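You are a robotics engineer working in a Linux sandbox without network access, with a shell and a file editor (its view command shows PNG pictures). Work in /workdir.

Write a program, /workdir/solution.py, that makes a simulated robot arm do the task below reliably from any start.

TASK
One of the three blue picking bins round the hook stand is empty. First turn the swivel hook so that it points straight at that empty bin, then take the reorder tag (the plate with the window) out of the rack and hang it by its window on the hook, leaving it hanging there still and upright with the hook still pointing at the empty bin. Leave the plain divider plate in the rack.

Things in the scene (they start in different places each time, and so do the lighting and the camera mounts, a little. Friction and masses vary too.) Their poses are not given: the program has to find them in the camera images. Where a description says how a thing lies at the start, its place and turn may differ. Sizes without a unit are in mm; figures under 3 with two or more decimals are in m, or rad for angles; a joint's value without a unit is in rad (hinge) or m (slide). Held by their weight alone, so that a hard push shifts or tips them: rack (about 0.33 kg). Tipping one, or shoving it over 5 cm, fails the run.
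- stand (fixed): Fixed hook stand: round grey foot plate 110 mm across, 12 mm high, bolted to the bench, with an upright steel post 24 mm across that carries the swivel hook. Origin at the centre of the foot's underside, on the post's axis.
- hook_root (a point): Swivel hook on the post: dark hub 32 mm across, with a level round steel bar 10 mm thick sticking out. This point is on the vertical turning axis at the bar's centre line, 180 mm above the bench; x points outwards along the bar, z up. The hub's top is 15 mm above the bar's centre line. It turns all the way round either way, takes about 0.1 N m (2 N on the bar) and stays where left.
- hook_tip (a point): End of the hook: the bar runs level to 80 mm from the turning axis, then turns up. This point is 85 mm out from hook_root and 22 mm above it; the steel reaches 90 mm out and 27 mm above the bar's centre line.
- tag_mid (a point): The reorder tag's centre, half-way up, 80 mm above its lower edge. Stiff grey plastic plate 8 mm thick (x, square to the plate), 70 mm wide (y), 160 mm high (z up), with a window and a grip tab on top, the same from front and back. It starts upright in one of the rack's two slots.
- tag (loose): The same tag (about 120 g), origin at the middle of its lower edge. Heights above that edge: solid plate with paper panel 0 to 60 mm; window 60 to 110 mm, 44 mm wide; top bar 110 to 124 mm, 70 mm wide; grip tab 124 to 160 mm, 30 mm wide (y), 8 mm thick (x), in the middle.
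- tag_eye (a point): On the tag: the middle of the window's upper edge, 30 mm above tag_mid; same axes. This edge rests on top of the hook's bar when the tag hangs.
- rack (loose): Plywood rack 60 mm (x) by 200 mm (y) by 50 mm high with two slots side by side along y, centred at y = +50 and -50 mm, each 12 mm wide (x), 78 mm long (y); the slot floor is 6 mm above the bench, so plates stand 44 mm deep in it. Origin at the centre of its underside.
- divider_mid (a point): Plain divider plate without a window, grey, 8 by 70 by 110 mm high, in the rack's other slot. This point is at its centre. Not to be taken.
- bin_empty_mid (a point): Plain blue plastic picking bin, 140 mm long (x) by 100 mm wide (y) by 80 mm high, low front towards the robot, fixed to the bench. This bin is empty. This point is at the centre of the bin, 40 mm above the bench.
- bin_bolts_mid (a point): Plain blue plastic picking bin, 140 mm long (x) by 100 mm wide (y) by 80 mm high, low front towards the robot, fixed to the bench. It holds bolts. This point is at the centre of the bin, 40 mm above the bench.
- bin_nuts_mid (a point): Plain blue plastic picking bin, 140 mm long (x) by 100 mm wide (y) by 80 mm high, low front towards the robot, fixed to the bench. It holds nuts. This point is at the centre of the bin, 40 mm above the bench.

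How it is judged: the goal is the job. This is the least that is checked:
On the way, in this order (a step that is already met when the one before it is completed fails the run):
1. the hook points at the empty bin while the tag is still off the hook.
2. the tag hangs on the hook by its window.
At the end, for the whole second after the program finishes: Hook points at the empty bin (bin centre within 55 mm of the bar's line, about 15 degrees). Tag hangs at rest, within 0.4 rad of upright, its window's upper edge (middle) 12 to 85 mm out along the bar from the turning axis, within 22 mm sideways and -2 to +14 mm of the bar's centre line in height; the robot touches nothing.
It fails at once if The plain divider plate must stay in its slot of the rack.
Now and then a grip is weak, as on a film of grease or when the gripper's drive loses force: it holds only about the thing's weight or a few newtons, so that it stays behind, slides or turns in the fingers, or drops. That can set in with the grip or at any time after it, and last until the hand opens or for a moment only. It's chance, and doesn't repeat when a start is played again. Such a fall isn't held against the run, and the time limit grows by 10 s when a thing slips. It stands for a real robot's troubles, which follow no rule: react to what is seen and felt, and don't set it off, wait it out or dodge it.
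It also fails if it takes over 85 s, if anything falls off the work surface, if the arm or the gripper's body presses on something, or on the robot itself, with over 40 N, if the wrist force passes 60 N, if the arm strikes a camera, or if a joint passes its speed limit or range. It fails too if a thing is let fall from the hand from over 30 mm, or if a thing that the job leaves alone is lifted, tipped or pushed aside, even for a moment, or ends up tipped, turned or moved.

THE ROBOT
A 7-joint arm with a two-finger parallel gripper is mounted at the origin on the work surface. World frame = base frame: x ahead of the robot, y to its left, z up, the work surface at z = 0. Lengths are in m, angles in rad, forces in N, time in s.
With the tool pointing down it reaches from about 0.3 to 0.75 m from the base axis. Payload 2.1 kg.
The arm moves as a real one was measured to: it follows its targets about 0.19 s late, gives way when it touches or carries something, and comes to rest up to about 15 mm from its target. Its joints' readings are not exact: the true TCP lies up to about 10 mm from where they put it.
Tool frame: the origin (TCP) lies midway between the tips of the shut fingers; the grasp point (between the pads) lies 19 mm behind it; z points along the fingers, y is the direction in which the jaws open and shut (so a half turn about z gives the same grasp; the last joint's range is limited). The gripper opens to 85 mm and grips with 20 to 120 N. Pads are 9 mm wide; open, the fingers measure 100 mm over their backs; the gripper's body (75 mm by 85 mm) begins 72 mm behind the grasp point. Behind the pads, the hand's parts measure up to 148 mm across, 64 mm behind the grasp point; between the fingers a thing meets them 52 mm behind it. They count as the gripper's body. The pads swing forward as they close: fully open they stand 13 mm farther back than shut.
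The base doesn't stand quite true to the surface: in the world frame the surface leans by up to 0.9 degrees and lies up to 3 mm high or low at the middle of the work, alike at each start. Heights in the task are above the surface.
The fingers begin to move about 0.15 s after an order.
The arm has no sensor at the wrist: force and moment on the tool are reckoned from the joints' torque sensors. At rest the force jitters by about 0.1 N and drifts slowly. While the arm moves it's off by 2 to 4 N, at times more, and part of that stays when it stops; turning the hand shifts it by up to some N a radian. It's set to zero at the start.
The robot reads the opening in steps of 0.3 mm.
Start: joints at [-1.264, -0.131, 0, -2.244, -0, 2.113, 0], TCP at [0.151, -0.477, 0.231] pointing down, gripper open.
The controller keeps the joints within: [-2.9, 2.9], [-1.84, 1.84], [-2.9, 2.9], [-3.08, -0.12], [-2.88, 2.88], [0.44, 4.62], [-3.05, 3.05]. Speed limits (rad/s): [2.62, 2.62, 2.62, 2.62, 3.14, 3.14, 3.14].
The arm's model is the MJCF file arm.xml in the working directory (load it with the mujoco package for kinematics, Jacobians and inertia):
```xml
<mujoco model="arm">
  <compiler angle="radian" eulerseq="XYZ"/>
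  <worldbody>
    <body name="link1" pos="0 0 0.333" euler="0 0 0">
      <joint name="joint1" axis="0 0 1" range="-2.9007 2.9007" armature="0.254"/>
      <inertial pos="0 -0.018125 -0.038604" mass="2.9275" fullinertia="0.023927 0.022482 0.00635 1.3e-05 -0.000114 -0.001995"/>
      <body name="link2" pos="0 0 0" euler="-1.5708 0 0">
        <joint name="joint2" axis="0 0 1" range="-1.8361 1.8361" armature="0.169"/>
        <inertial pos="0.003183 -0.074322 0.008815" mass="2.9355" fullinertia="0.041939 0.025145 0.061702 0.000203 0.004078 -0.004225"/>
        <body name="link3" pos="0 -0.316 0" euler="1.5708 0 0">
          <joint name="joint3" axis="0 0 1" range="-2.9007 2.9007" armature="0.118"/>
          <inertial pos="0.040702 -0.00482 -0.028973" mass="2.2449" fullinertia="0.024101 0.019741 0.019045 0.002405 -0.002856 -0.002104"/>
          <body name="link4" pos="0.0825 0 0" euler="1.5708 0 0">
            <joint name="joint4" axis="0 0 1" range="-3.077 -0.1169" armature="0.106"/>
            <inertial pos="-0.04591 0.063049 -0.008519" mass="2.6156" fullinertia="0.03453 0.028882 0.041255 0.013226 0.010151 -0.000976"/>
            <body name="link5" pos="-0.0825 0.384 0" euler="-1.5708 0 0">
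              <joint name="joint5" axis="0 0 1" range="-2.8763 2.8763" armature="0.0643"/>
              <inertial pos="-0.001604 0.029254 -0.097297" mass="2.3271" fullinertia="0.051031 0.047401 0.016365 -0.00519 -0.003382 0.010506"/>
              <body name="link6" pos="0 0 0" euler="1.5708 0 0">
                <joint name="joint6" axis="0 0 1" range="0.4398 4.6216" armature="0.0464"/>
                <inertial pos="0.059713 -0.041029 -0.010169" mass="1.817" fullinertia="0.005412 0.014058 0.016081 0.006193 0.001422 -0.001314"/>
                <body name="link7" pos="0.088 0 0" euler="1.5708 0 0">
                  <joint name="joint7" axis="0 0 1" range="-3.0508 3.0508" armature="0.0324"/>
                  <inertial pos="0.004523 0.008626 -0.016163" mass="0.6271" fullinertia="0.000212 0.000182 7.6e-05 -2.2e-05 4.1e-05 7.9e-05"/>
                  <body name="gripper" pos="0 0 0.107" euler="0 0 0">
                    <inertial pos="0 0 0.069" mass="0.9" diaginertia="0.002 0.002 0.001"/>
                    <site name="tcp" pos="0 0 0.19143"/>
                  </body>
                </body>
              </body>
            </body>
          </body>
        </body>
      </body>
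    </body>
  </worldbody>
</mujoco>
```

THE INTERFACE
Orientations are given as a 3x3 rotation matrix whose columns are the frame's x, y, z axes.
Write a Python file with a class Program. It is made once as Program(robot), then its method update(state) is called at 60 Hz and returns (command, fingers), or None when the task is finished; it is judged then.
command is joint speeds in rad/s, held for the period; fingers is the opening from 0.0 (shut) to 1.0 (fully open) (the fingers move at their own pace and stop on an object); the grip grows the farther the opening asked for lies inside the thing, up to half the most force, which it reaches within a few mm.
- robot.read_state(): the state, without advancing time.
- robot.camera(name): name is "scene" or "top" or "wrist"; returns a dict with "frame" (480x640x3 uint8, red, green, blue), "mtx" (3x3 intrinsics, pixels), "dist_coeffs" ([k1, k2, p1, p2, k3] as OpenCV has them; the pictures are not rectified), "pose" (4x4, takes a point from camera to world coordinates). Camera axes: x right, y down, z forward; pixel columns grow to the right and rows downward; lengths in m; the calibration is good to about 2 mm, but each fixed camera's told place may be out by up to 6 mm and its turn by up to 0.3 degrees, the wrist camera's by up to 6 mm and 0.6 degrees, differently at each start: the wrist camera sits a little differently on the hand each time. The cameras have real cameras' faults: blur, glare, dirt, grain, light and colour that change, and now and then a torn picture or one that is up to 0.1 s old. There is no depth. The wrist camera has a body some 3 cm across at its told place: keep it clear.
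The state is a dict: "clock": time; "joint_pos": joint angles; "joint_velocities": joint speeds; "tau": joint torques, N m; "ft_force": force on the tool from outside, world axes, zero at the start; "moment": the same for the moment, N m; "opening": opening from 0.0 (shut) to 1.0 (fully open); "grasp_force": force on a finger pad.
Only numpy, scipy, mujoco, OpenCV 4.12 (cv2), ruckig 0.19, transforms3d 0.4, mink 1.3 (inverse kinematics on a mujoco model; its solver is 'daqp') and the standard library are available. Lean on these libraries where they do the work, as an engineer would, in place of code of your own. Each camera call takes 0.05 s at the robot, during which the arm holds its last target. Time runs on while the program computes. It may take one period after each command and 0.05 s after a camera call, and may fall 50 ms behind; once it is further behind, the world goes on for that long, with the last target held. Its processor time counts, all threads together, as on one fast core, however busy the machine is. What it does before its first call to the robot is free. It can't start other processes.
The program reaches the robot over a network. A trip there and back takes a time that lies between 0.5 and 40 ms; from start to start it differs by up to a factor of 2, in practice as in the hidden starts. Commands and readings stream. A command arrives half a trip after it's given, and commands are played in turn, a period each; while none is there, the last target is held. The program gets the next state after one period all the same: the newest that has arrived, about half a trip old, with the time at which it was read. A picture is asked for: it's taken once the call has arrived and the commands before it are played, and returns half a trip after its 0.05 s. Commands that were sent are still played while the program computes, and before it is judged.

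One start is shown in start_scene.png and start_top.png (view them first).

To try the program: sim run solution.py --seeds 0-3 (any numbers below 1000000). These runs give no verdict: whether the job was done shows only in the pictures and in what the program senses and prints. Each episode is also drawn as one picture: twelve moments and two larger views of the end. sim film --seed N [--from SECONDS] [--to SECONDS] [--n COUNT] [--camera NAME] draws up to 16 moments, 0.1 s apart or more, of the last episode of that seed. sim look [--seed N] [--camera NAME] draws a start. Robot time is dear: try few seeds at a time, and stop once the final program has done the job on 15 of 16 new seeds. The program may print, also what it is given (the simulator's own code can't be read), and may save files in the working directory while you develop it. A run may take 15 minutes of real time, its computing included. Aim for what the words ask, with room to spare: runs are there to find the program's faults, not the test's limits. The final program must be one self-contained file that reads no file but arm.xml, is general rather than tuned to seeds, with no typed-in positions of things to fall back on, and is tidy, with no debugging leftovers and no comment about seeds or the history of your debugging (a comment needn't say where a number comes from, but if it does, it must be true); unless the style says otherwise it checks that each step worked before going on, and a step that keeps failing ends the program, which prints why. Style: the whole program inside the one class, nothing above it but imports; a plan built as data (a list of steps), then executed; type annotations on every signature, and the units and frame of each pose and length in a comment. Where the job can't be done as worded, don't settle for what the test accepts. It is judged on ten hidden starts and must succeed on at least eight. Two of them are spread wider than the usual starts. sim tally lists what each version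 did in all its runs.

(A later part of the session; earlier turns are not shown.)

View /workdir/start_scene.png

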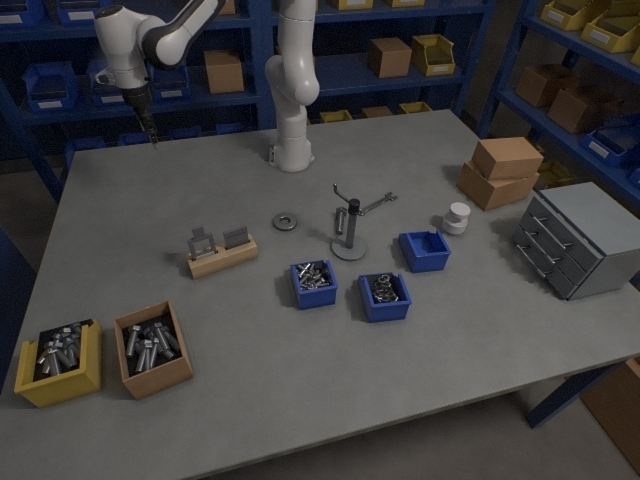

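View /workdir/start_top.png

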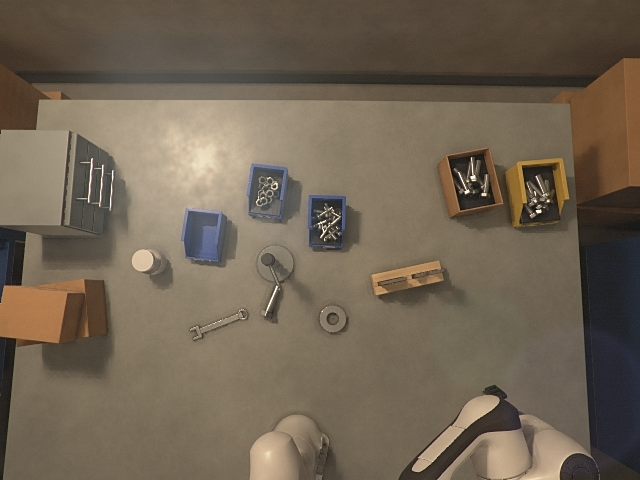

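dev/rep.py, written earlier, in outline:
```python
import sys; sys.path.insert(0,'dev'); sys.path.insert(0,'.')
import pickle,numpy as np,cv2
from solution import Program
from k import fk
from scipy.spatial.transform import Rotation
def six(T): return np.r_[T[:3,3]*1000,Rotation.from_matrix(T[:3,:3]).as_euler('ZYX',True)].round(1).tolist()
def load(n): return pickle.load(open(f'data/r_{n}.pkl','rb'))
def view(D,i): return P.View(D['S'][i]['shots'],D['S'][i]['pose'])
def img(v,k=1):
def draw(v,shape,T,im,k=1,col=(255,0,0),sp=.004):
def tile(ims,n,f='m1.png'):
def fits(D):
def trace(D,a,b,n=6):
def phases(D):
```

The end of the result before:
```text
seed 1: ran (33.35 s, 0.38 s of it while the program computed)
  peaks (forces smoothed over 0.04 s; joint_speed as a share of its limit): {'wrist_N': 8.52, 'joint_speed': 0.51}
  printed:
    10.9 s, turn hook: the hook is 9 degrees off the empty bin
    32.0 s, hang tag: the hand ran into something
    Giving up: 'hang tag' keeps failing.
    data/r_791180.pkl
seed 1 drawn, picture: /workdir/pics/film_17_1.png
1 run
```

```bash
cd /workdir; python3 dev/rep.py 791180; python3 -c "
import sys; sys.path.insert(0,'dev')
from rep import *
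D=load('791180');trace(D,5,10,9);trace(D,20,33,8)"
```

View /workdir/m1.png

View /workdir/pics/film_17_1.png

```text
0.1 survey pads [0] [1.7, -3.3, 0.1, 0.0, 0.0, 0.0] 1.12
0.1 survey stand [1, 2] [475.2, 182.7, 180.0, 0.0, 0.0, 0.0] 0.65
3.2 sight_hook stand [3] [489.4, 170.1, 180.4, -0.0, -0.5, 0.2] 0.60
3.2 sight_hook stand_and_bar [3] [489.9, 169.8, 178.9, 169.8, 0.3, -0.4] 1.13
10.9 sight_hook stand [4] [487.3, 171.3, 181.7, 169.8, 0.9, -0.4] 0.63
10.9 sight_hook stand_and_bar [4] [487.3, 170.7, 180.0, 17.9, -0.9, -0.0] 0.98
16.9 sight_hook stand [5] [487.3, 171.9, 182.7, 17.9, -0.8, -0.2] 0.60
16.9 sight_hook stand_and_bar [5] [487.1, 170.3, 178.9, 23.6, -0.9, 0.0] 1.00
19.5 grip_tag rack_shape [6] [415.5, -265.3, 50.0, -7.2, 0.7, -1.5] 1.11
19.5 grip_tag racked_tag [6] [424.0, -214.2, 114.6, -8.5, 2.2, -1.5] 0.40
19.5 grip_tag racked_tag [6] [408.4, -314.5, 117.3, -7.4, 0.0, -1.5] 0.59
21.0 grip_tag rack_shape [7] [415.2, -265.2, 50.5, -7.4, 0.4, -1.8] 1.38
21.0 grip_tag racked_tag [7] [409.0, -314.0, 118.0, -8.4, -0.4, -1.8] 0.70
0.00 survey/pause [0. 0. 0.] [0. 0. 0.]
0.05 measure_hook/move/follow [ 0. -0.  0.] [0.  0.  0.1]
2.84 measure_hook/settle [-2.8 -1.2 -4.2] [ 0.3  3.  -1.2]
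3.23 turn_hook/move/follow [ 3.  -1.8 -1.8] [-0.2  2.3 -0.4]
4.03 turn_hook/settle [-3.5 -2.4  5. ] [-0.5  2.7 -0.5]
4.57 turn_hook/move/follow [-0.6 -0.7  0.4] [-0.8  2.1 -2.4]
5.52 turn_hook/follow [-0.3 -0.3 -0.6] [0.5 1.3 1.1]
8.42 turn_hook/settle [ 1.4  2.7 -0.4] [-0.4  3.1  1.4]
8.57 turn_hook/move/follow [ 1.4  2.7 -0.4] [-0.6  3.   1.4]
10.32 turn_hook/settle [-7.2  2.1 -4.3] [ 0.8  1.  -0.1]
10.87 turn_hook/move/follow [-0.4 -1.1 -3.6] [1.9 1.  0.5]
11.69 turn_hook/settle [ 3.8  1.8 -1. ] [ 1.6  0.  -1.2]
12.43 turn_hook/move/follow [-1.6  0.9 -0.3] [1.4 0.  0.1]
13.38 turn_hook/follow [-1.1  0.  -1.6] [1.3 1.2 0.6]
14.57 turn_hook/settle [ 1.3 -4.2  1.7] [ 0.6 -0.9  2.4]
14.93 turn_hook/move/follow [ 0.8 -2.   1.4] [ 0.6 -1.   3.2]
16.68 turn_hook/settle [-2.8 -5.8 -5.7] [-0.9  0.9  0.7]
16.91 grip_tag/move/follow [-0.8  1.9  2.5] [-0.3  0.3  0.3]
18.78 grip_tag/settle [-1.1 -0.  -1.4] [-2.  -1.3 -1.2]
19.47 grip_tag/move/follow [ 1.8 -0.2 -1.4] [-0.3 -1.8 -0.5]
20.56 grip_tag/settle [ 0.  -1.7  0.1] [-1.3 -1.9 -0.4]
20.96 grip_tag/move/follow [-0.5  2.3  3.2] [-1.6 -2.4  0.2]
22.30 grip_tag/settle [-0.7 -0.  -0.3] [-1.6 -0.8  0.5]
22.45 grip_tag/pause [ 0.  -0.6 -0.4] [-2.  -0.5  0.7]
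23.25 carry_tag/move/follow [ 0.6 -0.8  0.2] [-2.1 -0.2 -0.6]
25.06 carry_tag/settle [ 1.6 -1.1 -3.4] [-1.3 -0.3 -2. ]
25.61 carry_tag/follow [-2.5  2.  -2.2] [-0.7  0.4 -0.5]
29.14 carry_tag/settle [ 1.1 -3.4  3.4] [ 2.9  3.4 -2.9]
29.57 hang_tag/move/follow [-0.8 -3.3  2.1] [ 3.   2.7 -2. ]
32.05  [0. 0. 0.] [-2.9 -0.6 17.7]
5.05 turn_hook/move/follow [444. 150. 193.] [-1.7 -0.9 18.2] [0.1 1.7 1.1] [ 0.02 -0.03  0.03] 0.00 0.000 0.0
5.20 turn_hook/move/follow [444. 150. 178.] [-1.6 -0.7 17.4] [0.9 2.4 1.9] [-0.06 -0.08  0.1 ] 0.00 0.000 0.0
5.35 turn_hook/move/follow [444. 150. 169.] [-1.1 -0.5  9.9] [0.9 2.1 1.4] [-0.07 -0.08  0.09] 0.00 0.000 0.0
5.50 turn_hook/move/follow [444. 150. 167.] [-0.5 -0.3  0. ] [0.4 1.2 1. ] [-0.11 -0.05  0.05] 0.00 0.000 0.0
5.65 turn_hook/follow [444. 150. 167.] [ 0.8 -0.3 -0.9] [0.  1.4 1.4] [-0.06 -0.06  0.02] 0.00 0.000 0.0
5.80 turn_hook/follow [443. 152. 167.] [ 1.7 -1.5 -0.3] [0.4 0.7 1.4] [-0.07 -0.06  0.02] 0.00 0.000 0.0
5.95 turn_hook/follow [442. 157. 167.] [ 2.1 -3.  -0.3] [-0.1  0.9  1. ] [-0.04 -0.05  0.  ] 0.00 0.000 0.0
6.10 turn_hook/follow [440. 163. 167.] [ 2.4 -6.1  0. ] [0.1 0.6 0.8] [-0.05 -0.04  0.01] 0.00 0.000 0.0
6.25 turn_hook/follow [440. 173. 167.] [ 2.3 -9.1  1.5] [-0.7  0.8  0.6] [-0.   -0.01 -0.04] 0.00 0.000 0.0
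6.40 turn_hook/follow [442. 183. 167.] [ -0.7 -12.5   2.5] [-0.2 -2.1 -0. ] [-0.8  -0.36 -0.13] 0.00 0.000 1.2
6.55 turn_hook/follow [445. 193. 167.] [ -4.7 -15.4   3.2] [ 1.1 -2.5 -0. ] [-0.94 -0.32  0.01] 0.00 -0.000 1.3
6.70 turn_hook/follow [451. 201. 167.] [ -7.5 -12.9   3.3] [ 0.1 -2.8  1.5] [-1.07 -0.14 -0.01] 0.00 -0.000 1.4
6.85 turn_hook/follow [459. 209. 167.] [-9.5 -8.7  2.4] [-0.2 -1.3  1.4] [-0.86  0.15  0.06] 0.00 -0.000 1.3
7.00 turn_hook/follow [467. 214. 167.] [-12.   -6.3   1.2] [ 0.5 -1.   1.8] [-0.74  0.26  0.19] 0.00 -0.000 1.2
7.15 turn_hook/follow [477. 218. 167.] [-14.   -5.4   1. ] [-2.  -1.7  1.7] [-0.72  0.73  0.05] 0.00 -0.000 1.7
7.30 turn_hook/follow [488. 220. 167.] [-15.1  -4.2   1. ] [-3.7 -0.9  0.7] [-0.27  0.98 -0.02] 0.00 -0.000 1.8
7.45 turn_hook/follow [498. 219. 167.] [-15.6   0.1  -0. ] [-4.5 -1.   1.1] [-0.46  0.97 -0.1 ] 0.00 -0.000 1.5
7.60 turn_hook/follow [508. 216. 167.] [-14.4   6.2  -1. ] [-3.6  1.1  1.2] [-0.09  0.78 -0.08] 0.00 -0.000 1.3
7.75 turn_hook/follow [517. 212. 167.] [-11.1   8.5  -0.8] [-2.3  1.4  1.7] [0.03 0.83 0.05] 0.00 -0.000 1.3
7.90 turn_hook/follow [523. 207. 167.] [-6.3  7.  -0.6] [-1.4  2.2  1.9] [0.19 0.64 0.06] 0.00 -0.000 1.6
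8.05 turn_hook/follow [527. 204. 167.] [-2.4  5.6 -0.6] [-1.3  1.8  1.4] [0.2  0.58 0.08] 0.00 -0.000 1.0
8.20 turn_hook/follow [529. 201. 167.] [ 0.2  4.7 -0.3] [-0.9  2.8  1.4] [0.28 0.58 0.09] 0.00 0.000 1.0
8.35 turn_hook/follow [529. 201. 167.] [ 1.2  3.2 -0.4] [-0.6  2.8  1.2] [0.37 0.38 0.06] 0.00 0.000 1.0
8.50 turn_hook/settle [529. 201. 167.] [ 1.4  2.7 -0.5] [-0.2  3.1  1.5] [0.38 0.3  0.06] 0.00 0.000 0.9
8.65 turn_hook/move/follow [529. 201. 167.] [ 1.7  2.3 -0.5] [-0.4  3.3  1.4] [0.45 0.28 0.06] 0.00 0.000 1.0
8.80 turn_hook/move/follow [525. 205. 167.] [ 5.5 -1.5 -0.5] [0.4 2.4 1.6] [0.18 0.05 0.08] 0.00 0.000 0.5
8.95 turn_hook/move/follow [521. 209. 167.] [ 9.1 -4.5 -0.6] [1.1 0.9 1.7] [-0.08 -0.07  0.08] 0.00 0.000 0.0
9.10 turn_hook/move/follow [520. 209. 167.] [ 6.8 -2.5 -2.1] [1.7 0.3 1.2] [-0.08 -0.07  0.17] 0.00 0.000 0.0
9.25 turn_hook/move/follow [520. 209. 175.] [ 5.1 -0.9 -9.8] [2.1 0.2 0.9] [-0.09 -0.1   0.16] 0.00 0.000 0.0
9.40 turn_hook/move/follow [520. 209. 198.] [  4.   -0.6 -25.3] [ 0.9  1.1 -1.1] [ 0.07 -0.06  0.08] 0.00 0.000 0.0
9.55 turn_hook/move/follow [520. 209. 221.] [  3.   -0.7 -27.7] [ 1.5  1.7 -0.7] [ 0.07 -0.07  0.14] 0.00 0.000 0.0
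9.70 turn_hook/move/follow [520. 209. 229.] [ 2.7 -0.7 -7.4] [1.9 2.1 1.2] [ 0.06 -0.08  0.18] 0.00 0.000 0.0
9.85 turn_hook/move/follow [521. 209. 230.] [ 0.3 -0.7  6.2] [-0.6  1.1  1.6] [0.02 0.01 0.01] 1.00 0.000 0.0
10.00 turn_hook/move/follow [530. 204. 237.] [-9.7  3.4 -4.9] [-0.1  1.3  0.4] [ 0.03 -0.01 -0.  ] 1.00 0.129 0.0
20.01 grip_tag/move/follow [ 473. -292.  236.] [20.4  5.4 12. ] [ 0.4 -1.4 -0.1] [ 0.01 -0.12  0.04] 1.00 0.998 0.0
20.14 grip_tag/move/follow [ 447. -301.  219.] [33.5 10.2 22. ] [0.1 0.2 0.5] [ 0.05 -0.11 -0.06] 1.00 0.998 0.0
20.27 grip_tag/move/follow [ 423. -309.  204.] [35.5  8.7 22.2] [-0.4 -0.7 -0. ] [-0.01 -0.11 -0.04] 1.00 0.998 0.0
20.41 grip_tag/move/follow [ 410. -314.  196.] [20.1  2.6 11.6] [-1.3  0.  -1.3] [-0.04  0.01 -0.06] 1.00 0.998 0.0
20.54 grip_tag/move/follow [ 408. -314.  194.] [ 1.5 -1.6  0.9] [-1.1 -1.6  0. ] [-0.18  0.09  0.06] 1.00 0.998 0.0
20.68 grip_tag/settle [ 408. -314.  194.] [-3.4  0.1 -0.5] [-0.9 -2.4  0.3] [-0.15  0.04  0.07] 1.00 0.998 0.0
20.81 grip_tag/settle [ 408. -314.  194.] [-0.8  1.9  2.8] [-1.6 -2.6  1.1] [-0.13  0.01 -0.06] 1.00 0.998 0.0
20.94 grip_tag/settle [ 408. -314.  194.] [-0.4  2.3  3.2] [-1.9 -2.5  0.3] [-0.12  0.03 -0.06] 1.00 0.998 0.0
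21.38 grip_tag/move/follow [ 408. -314.  193.] [-1.1  2.8  2.9] [-1.3 -2.8  0.6] [-0.15  0.03 -0.03] 0.40 0.998 0.0
21.52 grip_tag/move/follow [ 408. -314.  186.] [-1.   2.6  8.6] [-1.2 -2.2  1.4] [-0.19  0.01 -0.04] 0.40 0.842 0.0
21.65 grip_tag/move/follow [ 409. -314.  173.] [-2.7  3.6 14.8] [-1.2 -1.7  1.8] [-0.19  0.07 -0.01] 0.40 0.610 0.0
21.78 grip_tag/move/follow [ 409. -314.  160.] [-2.9  3.1 17.9] [-0.5 -0.6  1.5] [-0.14  0.02 -0.  ] 0.40 0.402 0.0
21.92 grip_tag/move/follow [ 409. -314.  146.] [-2.4  1.7 17.5] [-2.4 -0.6  1.9] [-0.18  0.09 -0.16] 0.40 0.399 0.0
22.05 grip_tag/move/follow [ 409. -314.  135.] [-1.9  0.9 13.5] [-1.7 -0.9  0.2] [-0.08  0.02 -0.12] 0.40 0.399 0.0
22.18 grip_tag/move/follow [ 409. -314.  130.] [-1.6  0.7  5.3] [-1.9 -0.1  0.2] [-0.08  0.03 -0.13] 0.40 0.399 0.0
22.32 grip_tag/settle [ 409. -314.  130.] [-0.5 -0.2 -0.6] [-1.7 -0.9  0.3] [-0.14  0.02 -0.13] 0.40 0.399 0.0
22.45 grip_tag/pause [ 409. -314.  130.] [ 0.  -0.6 -0.4] [-2.  -0.5  0.7] [-0.09  0.04 -0.14] 0.00 0.399 0.0
22.58 grip_tag/pause [ 409. -314.  130.] [ 0.1 -0.7 -0.3] [-2.1 -0.5  0.9] [-0.08  0.04 -0.15] 0.00 0.399 0.0
22.72 grip_tag/pause [ 409. -314.  130.] [ 0.2 -0.6 -0.2] [-2.2 -0.3  0.8] [-0.09  0.04 -0.15] 0.00 0.215 0.0
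22.85 grip_tag/pause [ 409. -314.  130.] [ 0.6 -0.7  0.2] [-2.3 -0.3 -0.7] [-0.05  0.08 -0.16] 0.00 0.072 59.2
22.98 grip_tag/pause [ 409. -314.  130.] [ 0.7 -0.6  0.2] [-2.  -0.4 -0.5] [-0.1   0.03 -0.15] 0.00 0.072 59.3
23.12 grip_tag/pause [ 409. -314.  130.] [ 0.6 -0.7  0.2] [-2.1 -0.1 -0.6] [-0.09  0.06 -0.16] 0.00 0.072 59.3
23.25 carry_tag/move/follow [ 409. -314.  130.] [ 0.6 -0.8  0.2] [-2.1 -0.2 -0.6] [-0.1   0.05 -0.15] 0.00 0.072 59.3
23.54 carry_tag/move/follow [ 409. -314.  132.] [ 0.7 -0.6 -1.6] [-2.  -0.  -0.4] [-0.09  0.05 -0.16] 0.00 0.072 59.3
23.68 carry_tag/move/follow [ 409. -314.  140.] [ 0.9 -0.8 -9.2] [-2.1 -0.1 -1.3] [-0.05  0.04 -0.14] 0.00 0.072 59.2
23.81 carry_tag/move/follow [ 409. -314.  153.] [  2.4  -2.1 -17.3] [-2.2 -0.4 -2.4] [ 0.04  0.28 -0.09] 0.00 0.072 59.4
23.94 carry_tag/move/follow [ 409. -314.  166.] [  2.1  -2.2 -20.2] [-1.1 -0.1 -3.6] [ 0.09  0.05 -0.07] 0.00 0.072 59.3
24.07 carry_tag/move/follow [ 409. -314.  180.] [  2.1  -1.9 -17. ] [-2.5 -1.  -3.6] [ 0.12  0.15 -0.09] 0.00 0.072 59.3
24.21 carry_tag/move/follow [ 409. -314.  191.] [  2.   -1.5 -11.2] [-2.2  0.  -2. ] [ 0.06 -0.01 -0.16] 0.00 0.072 59.3
24.34 carry_tag/move/follow [ 409. -314.  195.] [ 1.5 -1.  -3.3] [-2.5  0.  -1.2] [ 0.01  0.03 -0.19] 0.00 0.072 59.3
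24.48 carry_tag/move/follow [ 409. -314.  195.] [ 0.3 -0.   0.8] [-2.7  0.2 -1.6] [ 0.08  0.03 -0.21] 0.00 0.072 59.3
24.61 carry_tag/move/follow [ 409. -314.  201.] [-0.6  0.6 -6.2] [-2.3  0.5 -2. ] [ 0.06  0.06 -0.17] 0.00 0.072 59.3
24.74 carry_tag/move/follow [ 409. -314.  219.] [ -0.    0.2 -20.5] [-2.5  0.5 -3. ] [ 0.05  0.03 -0.21] 0.00 0.072 59.2
24.88 carry_tag/move/follow [ 409. -314.  235.] [  1.3  -0.8 -25.2] [-1.9 -0.7 -2.7] [-0.02 -0.   -0.13] 0.00 0.072 59.2
25.01 carry_tag/move/follow [ 409. -314.  240.] [  1.8  -1.2 -10.4] [-0.6 -0.1 -2.3] [ 0.06 -0.07 -0.07] 0.00 0.072 59.3
25.14 carry_tag/settle [ 409. -314.  240.] [ 0.6 -0.4  4.1] [-1.1  0.6 -0.8] [ 0.08  0.03 -0.06] 0.00 0.072 59.3
25.27 carry_tag/settle [ 409. -314.  240.] [-0.5  0.5  4.6] [-0.5  0.4 -0.5] [-0.05 -0.   -0.07] 0.00 0.072 59.3
25.41 carry_tag/settle [ 409. -314.  240.] [-2.2  1.8 -0.1] [-1.1  0.1 -1. ] [-0.09  0.04 -0.07] 0.00 0.072 59.2
25.54 carry_tag/settle [ 409. -314.  240.] [-2.6  2.1 -2.3] [-0.8  0.2 -1. ] [-0.08  0.   -0.07] 0.00 0.072 59.2
25.99 carry_tag/follow [ 409. -314.  240.] [-2.5  1.7 -2.2] [-0.8  0.5 -0.6] [-0.09 -0.   -0.08] 0.00 0.072 59.2
26.12 carry_tag/follow [ 410. -309.  240.] [-3.1 -2.4 -2.1] [-1.3  0.3 -0.9] [-0.1   0.04 -0.1 ] 0.00 0.072 59.2
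26.26 carry_tag/follow [ 412. -299.  240.] [ -3.6 -10.5  -1.8] [-1.6  0.1 -1.5] [-0.08  0.02 -0.12] 0.00 0.072 59.2
26.39 carry_tag/follow [ 418. -282.  239.] [ -4.6 -20.4  -1.3] [-1.5 -1.1 -2. ] [-0.09 -0.02 -0.09] 0.00 0.072 59.2
26.52 carry_tag/follow [ 428. -261.  239.] [ -9.5 -28.2  -1.1] [-1.3 -2.3 -2.3] [-0.11 -0.03 -0.03] 0.00 0.072 59.2
26.66 carry_tag/follow [ 443. -236.  238.] [-17.8 -31.6  -0. ] [-2.1 -2.8 -1. ] [-0.49  0.17 -0.03] 0.00 0.072 59.3
26.79 carry_tag/follow [ 462. -212.  237.] [-22.7 -32.1   3.5] [-2.  -1.9 -0.4] [-0.16  0.04 -0.09] 0.00 0.072 59.3
26.93 carry_tag/follow [ 483. -189.  237.] [-28.6 -26.6   4. ] [-1.5 -1.2 -2. ] [ 0.03 -0.   -0.06] 0.00 0.072 59.3
27.06 carry_tag/follow [ 505. -166.  236.] [-34.1 -23.8   4.3] [-1.7 -0.1 -1.5] [ 0.03  0.05 -0.08] 0.00 0.072 59.3
27.19 carry_tag/follow [ 529. -142.  235.] [-35.6 -26.2   4.8] [-1.7 -1.6 -2.2] [ 0.    0.01 -0.07] 0.00 0.072 59.3
27.32 carry_tag/follow [ 553. -118.  235.] [-34.5 -29.4   3.9] [-1.4 -1.  -1.9] [-0.05 -0.   -0.09] 0.00 0.072 59.3
27.46 carry_tag/follow [576. -92. 234.] [-32.5 -31.1   2.4] [-1.3 -1.1 -3. ] [ 0.05 -0.05 -0.11] 0.00 0.072 59.3
27.59 carry_tag/follow [598. -64. 233.] [-31.7 -32.7   2.2] [-1.3 -0.7 -1.5] [-0.06  0.02 -0.12] 0.00 0.072 59.3
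27.73 carry_tag/follow [618. -34. 232.] [-29.6 -35.8   3.4] [-0.3 -0.2 -0.5] [-0.13 -0.03 -0.04] 0.00 0.072 59.3
27.86 carry_tag/follow [635.  -1. 232.] [-25.7 -39.5   3.8] [ 0.5  0.5 -1.2] [-0.04 -0.07  0.01] 0.00 0.072 59.3
27.99 carry_tag/follow [646.  34. 231.] [-20.  -42.3   3.1] [ 0.5  0.7 -1.8] [-0.01 -0.08  0.01] 0.00 0.072 59.3
28.12 carry_tag/follow [653.  71. 230.] [-12.4 -43.9   2.4] [ 2.  -0.5 -1.6] [-0.04 -0.15  0.12] 0.00 0.072 59.3
28.26 carry_tag/follow [652. 107. 230.] [ -3.2 -44.1   2.2] [ 1.9 -0.5 -2. ] [-0.   -0.15  0.13] 0.00 0.072 59.3
28.39 carry_tag/follow [644. 142. 229.] [  7.7 -42.1   2.4] [ 3.3 -2.  -1.2] [-0.05 -0.24  0.18] 0.00 0.072 59.3
28.52 carry_tag/follow [630. 173. 228.] [ 16.3 -36.4   1.7] [ 0.8  0.2 -2.3] [ 0.03 -0.08  0.05] 0.00 0.072 59.3
28.66 carry_tag/follow [615. 194. 228.] [ 22.4 -24.    1.4] [ 1.7  0.6 -2.5] [ 0.17 -0.15  0.09] 0.00 0.072 59.3
28.79 carry_tag/follow [603. 207. 227.] [ 19.9 -12.2  -1.1] [ 2.8  1.  -2.1] [ 0.15 -0.17  0.19] 0.00 0.072 59.3
28.93 carry_tag/follow [596. 213. 227.] [12.1 -6.4 -1.3] [ 2.   2.6 -3.9] [ 0.31 -0.07  0.21] 0.00 0.072 59.2
29.06 carry_tag/follow [594. 216. 227.] [ 5.2 -3.8  1.9] [ 2.9  2.5 -2.7] [ 0.2  -0.11  0.3 ] 0.00 0.089 14.6
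29.19 carry_tag/settle [594. 216. 227.] [-0.4 -3.6  3.8] [ 3.1  3.1 -2.9] [ 0.21 -0.08  0.34] 0.00 0.068 63.9
29.32 carry_tag/settle [594. 216. 227.] [-0.7 -4.   3.5] [ 3.1  2.8 -2.9] [ 0.17 -0.18  0.27] 0.00 0.068 63.9
29.46 carry_tag/settle [594. 216. 227.] [-0.7 -3.6  2.5] [ 2.9  2.7 -2.4] [ 0.13 -0.14  0.26] 0.00 0.068 63.9
29.90 hang_tag/move/follow [594. 216. 227.] [-1.  -2.1  2.2] [ 2.7  2.2 -2.4] [ 0.12 -0.14  0.24] 0.00 0.068 64.0
30.03 hang_tag/move/follow [592. 215. 227.] [ 0.3 -1.5  2. ] [ 2.5  2.1 -2. ] [ 0.09 -0.15  0.24] 0.00 0.068 64.0
30.17 hang_tag/move/follow [587. 213. 227.] [5.5 0.7 0.2] [ 2.2  2.4 -1.8] [ 0.08 -0.14  0.19] 0.00 0.068 64.0
30.30 hang_tag/move/follow [580. 210. 227.] [11.8  3.6 -2.4] [ 2.4  3.1 -2. ] [ 0.13 -0.17  0.2 ] 0.00 0.068 64.0
30.43 hang_tag/move/follow [573. 207. 227.] [14.1  5.  -3.8] [ 3.9  3.8 -2.6] [ 0.17 -0.21  0.32] 0.00 0.068 64.0
30.57 hang_tag/move/follow [565. 203. 227.] [13.1  5.  -2.4] [ 3.3  3.7 -2.8] [ 0.2  -0.17  0.31] 0.00 0.068 64.0
30.70 hang_tag/move/follow [558. 200. 227.] [12.7  5.1  0.9] [ 3.1  3.9 -2.3] [ 0.24 -0.24  0.26] 0.00 0.068 64.1
30.83 hang_tag/move/follow [551. 197. 227.] [9.9 4.4 1.3] [ 3.3  2.8 -1.2] [ 0.05 -0.16  0.31] 0.00 0.068 64.1
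30.97 hang_tag/move/follow [543. 194. 227.] [ 8.6  4.1 -1.1] [ 3.1  2.2 -1.7] [ 0.04 -0.15  0.28] 0.00 0.068 64.1
31.10 hang_tag/move/follow [537. 191. 227.] [ 8.2  4.  -2.5] [ 3.   2.1 -2.4] [ 0.11 -0.16  0.26] 0.00 0.068 64.1
31.23 hang_tag/move/follow [534. 190. 227.] [ 4.3  2.5 -1.8] [ 2.1  1.9 -2.1] [ 0.08 -0.14  0.21] 0.00 0.068 64.1
31.37 hang_tag/move/follow [534. 190. 227.] [-1.6  0.1 -0.7] [ 1.7  1.  -2.1] [ 0.03 -0.08  0.19] 0.00 0.068 64.1
31.50 hang_tag/move/follow [534. 190. 226.] [-3.2 -0.4  1.6] [ 1.5  0.5 -1.6] [ 0.04 -0.1   0.15] 0.00 0.068 64.1
31.63 hang_tag/move/follow [534. 190. 220.] [-2.7 -0.4  5.3] [ 1.2  1.  -0.8] [-0.01 -0.13  0.08] 0.00 0.068 64.1
31.77 hang_tag/move/follow [534. 190. 212.] [-4.3 -1.3  7.9] [ 0.6  1.  -1.6] [ 0.01 -0.08  0.07] 0.00 0.068 64.1
31.90 hang_tag/move/follow [534. 190. 206.] [-4.2 -1.5  8. ] [-0.2  1.4 -1.3] [ 0.   -0.06  0.02] 0.00 0.068 64.1
32.03 hang_tag/move/follow [534. 190. 203.] [-3.1 -1.2  3. ] [ 0.6  1.5 -1. ] [-0.02 -0.1   0.08] 0.00 0.068 64.1
```

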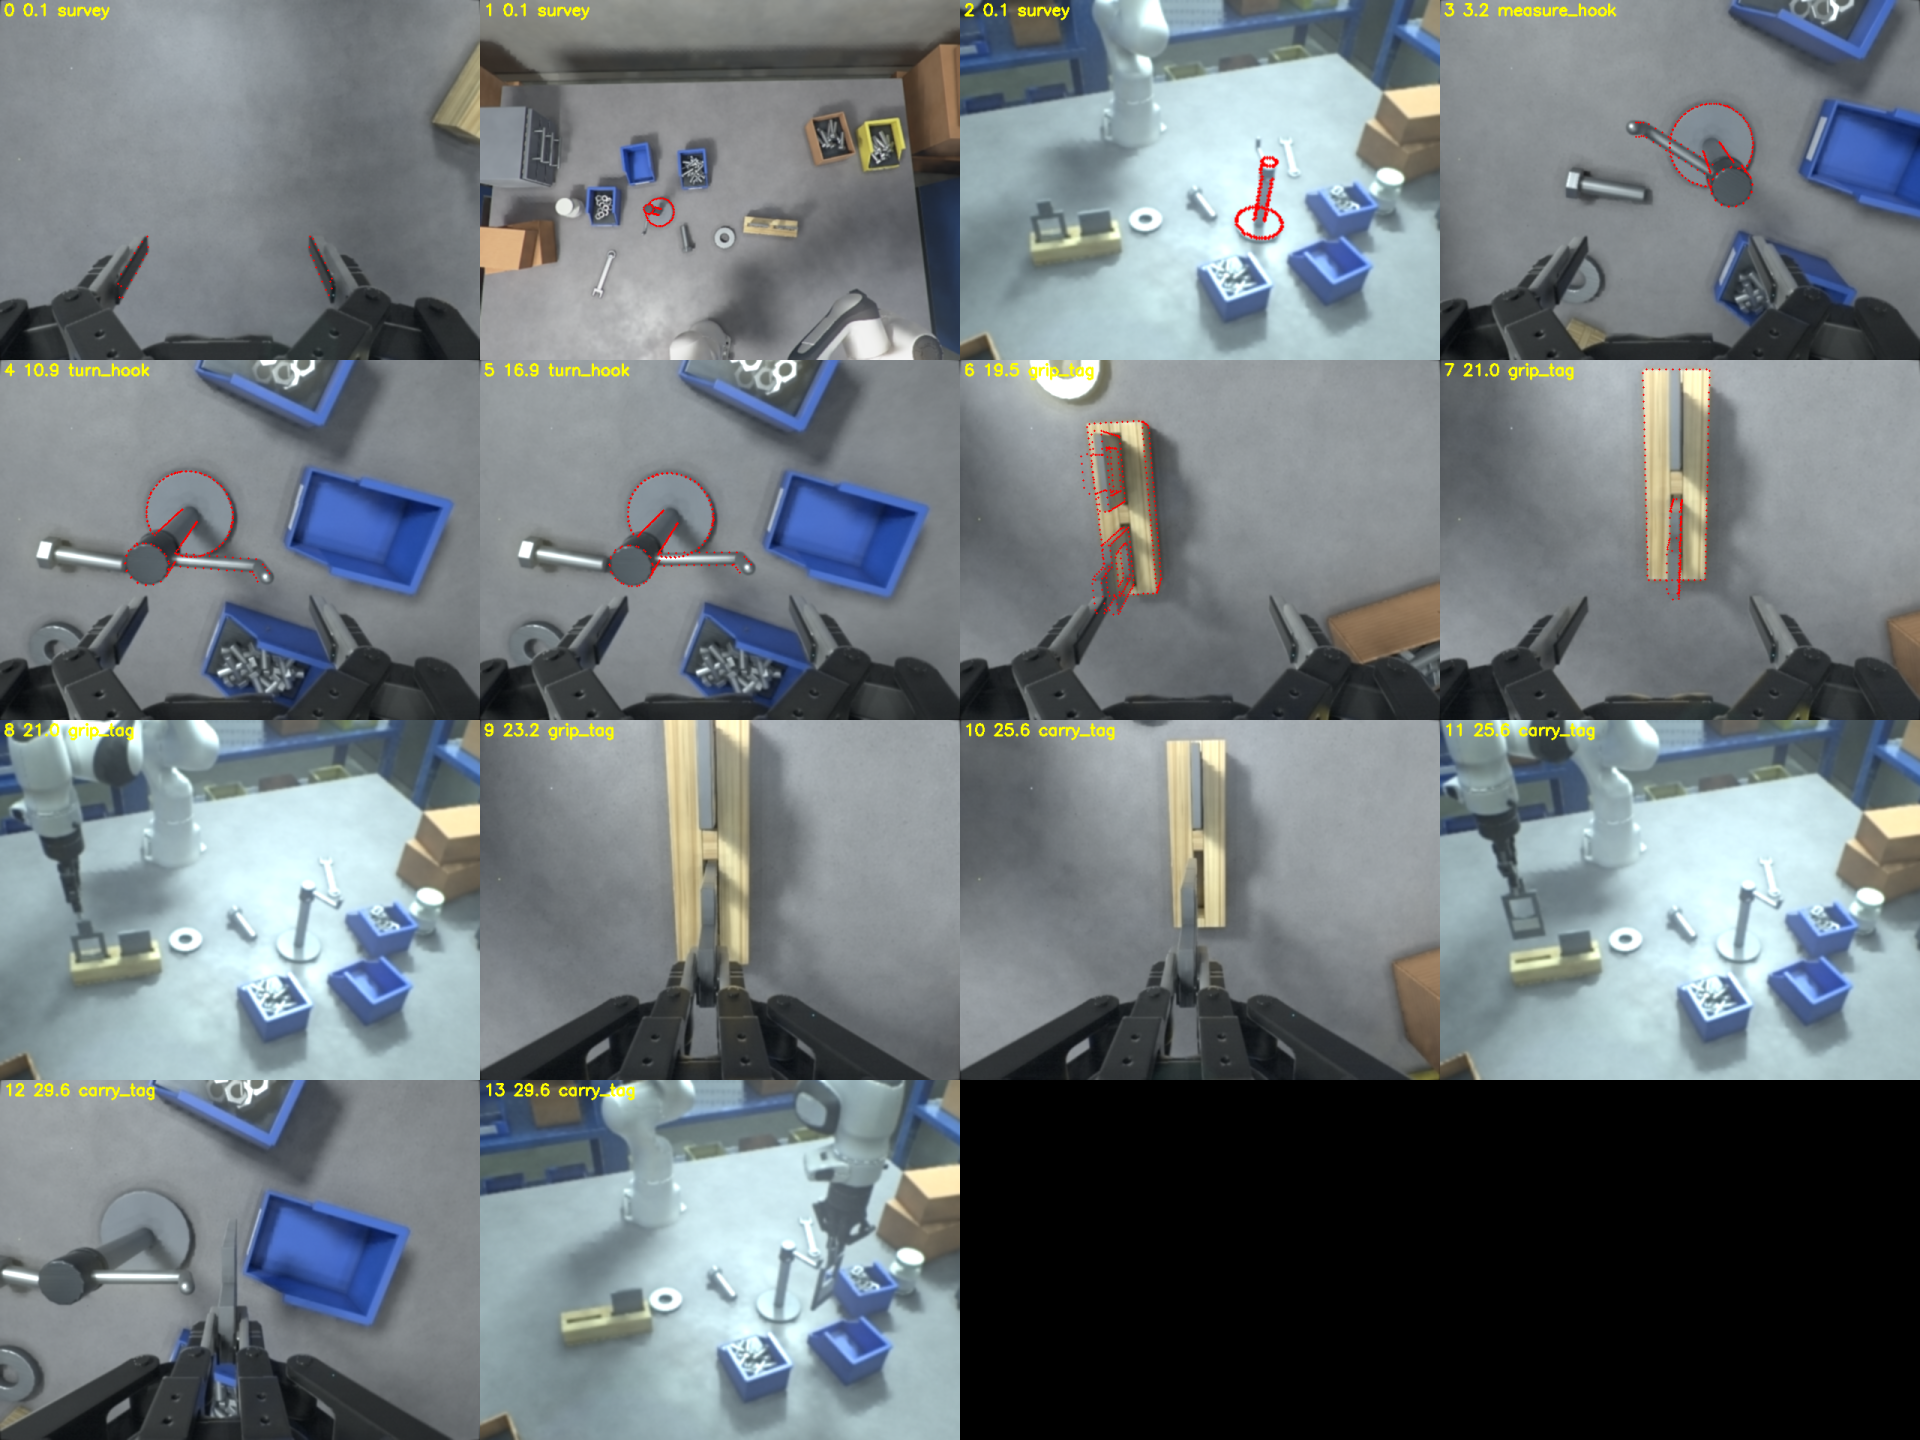

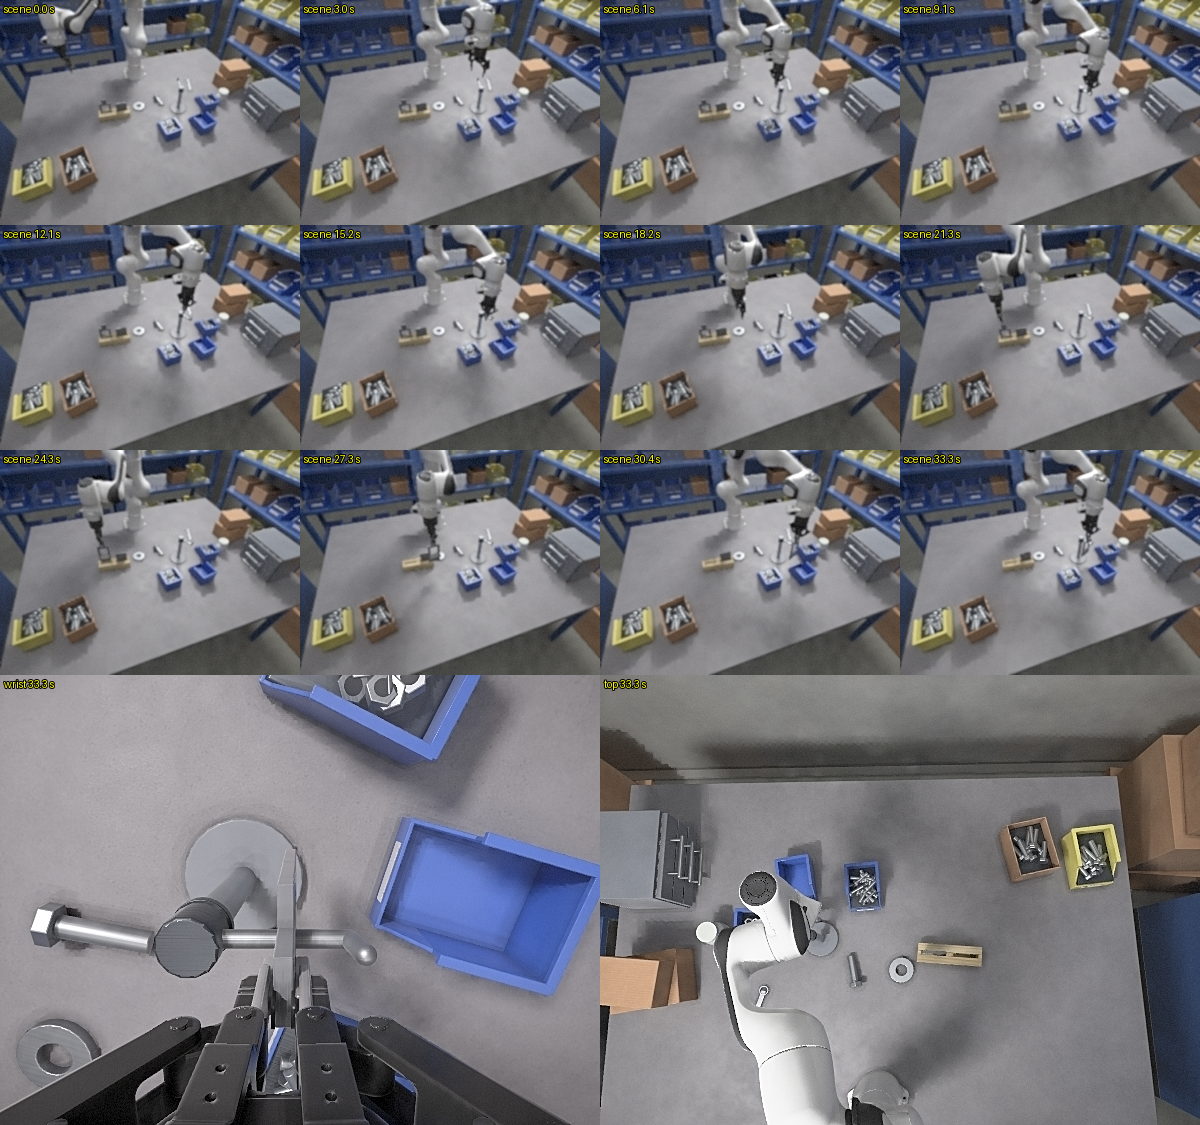

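```bash
cd /workdir; python3 - <<'E'
import sys; sys.path.insert(0,'dev')
from rep import *
D=load('791180');trace(D,28.93,29.25,1)
ims=[]
for i in (9,10,12,11,13):
    v=view(D,i);S=D['S'][i];T=S['hand']@S['hold'];im=img(v,4);im2=im.copy();draw(v,P.tag_shape,T,im2,4,sp=.002)
    c=(v.project(T[:3,3]+[0,0,-.02 if S['cam']=='scene' else 0])*4).astype(int)
    ims.append(np.vstack([x[c[1]-400:c[1]+300,c[0]-170:c[0]+170] for x in (im,im2)]))
tile(ims,5)
E
```

View /workdir/m1.png

```text
28.94 carry_tag/follow [595. 214. 227.] [11.3 -5.9 -1. ] [ 2.2  2.5 -3.8] [ 0.29 -0.06  0.23] 0.00 0.072 59.3
28.96 carry_tag/follow [595. 214. 227.] [10.4 -5.5 -0.7] [ 2.7  2.3 -3.9] [ 0.3  -0.09  0.26] 0.00 0.072 59.3
28.98 carry_tag/follow [595. 215. 227.] [ 9.5 -5.2 -0.3] [ 2.6  2.3 -3.2] [ 0.24 -0.11  0.25] 0.00 0.072 59.3
28.99 carry_tag/follow [594. 215. 227.] [ 8.6 -4.8  0.1] [ 2.5  2.5 -2.8] [ 0.21 -0.09  0.26] 0.00 0.072 59.3
29.01 carry_tag/follow [594. 215. 227.] [ 7.8 -4.6  0.5] [ 2.8  2.7 -2.5] [ 0.19 -0.11  0.27] 0.00 0.082 29.9
29.02 carry_tag/follow [594. 215. 227.] [ 6.9 -4.3  1. ] [ 2.7  2.8 -2.5] [ 0.18 -0.12  0.27] 0.00 0.085 21.5
29.04 carry_tag/follow [594. 215. 227.] [ 6.  -4.1  1.4] [ 2.8  2.8 -2.8] [ 0.21 -0.13  0.29] 0.00 0.089 17.3
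29.06 carry_tag/follow [594. 216. 227.] [ 5.2 -3.8  1.9] [ 2.9  2.5 -2.7] [ 0.2  -0.11  0.3 ] 0.00 0.089 14.6
29.07 carry_tag/follow [594. 216. 227.] [ 4.3 -3.7  2.2] [ 2.9  2.7 -2.1] [ 0.2  -0.14  0.29] 0.00 0.089 14.4
29.09 carry_tag/follow [594. 216. 227.] [ 3.5 -3.5  2.6] [ 3.1  2.9 -2.4] [ 0.22 -0.12  0.31] 0.00 0.089 13.6
29.11 carry_tag/follow [594. 216. 227.] [ 2.6 -3.4  2.9] [ 3.3  3.1 -2.7] [ 0.25 -0.12  0.34] 0.00 0.089 13.0
29.12 carry_tag/follow [594. 216. 227.] [ 1.8 -3.4  3.2] [ 3.3  3.4 -2.9] [ 0.2  -0.15  0.33] 0.00 0.068 64.3
29.14 carry_tag/settle [594. 216. 227.] [ 1.1 -3.4  3.4] [ 2.9  3.4 -2.9] [ 0.26 -0.03  0.34] 0.00 0.068 63.9
29.16 carry_tag/settle [594. 216. 227.] [ 0.5 -3.4  3.6] [ 3.2  3.5 -2.9] [ 0.22 -0.1   0.33] 0.00 0.068 63.9
29.18 carry_tag/settle [594. 216. 227.] [-0.  -3.5  3.7] [ 2.8  3.3 -2.9] [ 0.23 -0.06  0.34] 0.00 0.068 63.9
29.19 carry_tag/settle [594. 216. 227.] [-0.4 -3.6  3.8] [ 3.1  3.1 -2.9] [ 0.21 -0.08  0.34] 0.00 0.068 63.9
29.21 carry_tag/settle [594. 216. 227.] [-0.6 -3.6  3.8] [ 3.1  3.  -2.9] [ 0.2  -0.08  0.33] 0.00 0.068 63.9
29.23 carry_tag/settle [594. 216. 227.] [-0.8 -3.8  3.9] [ 3.   3.1 -2.7] [ 0.19 -0.11  0.32] 0.00 0.068 63.9
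29.24 carry_tag/settle [594. 216. 227.] [-0.9 -3.8  3.9] [ 3.2  3.2 -2.8] [ 0.18 -0.1   0.33] 0.00 0.068 63.9
```

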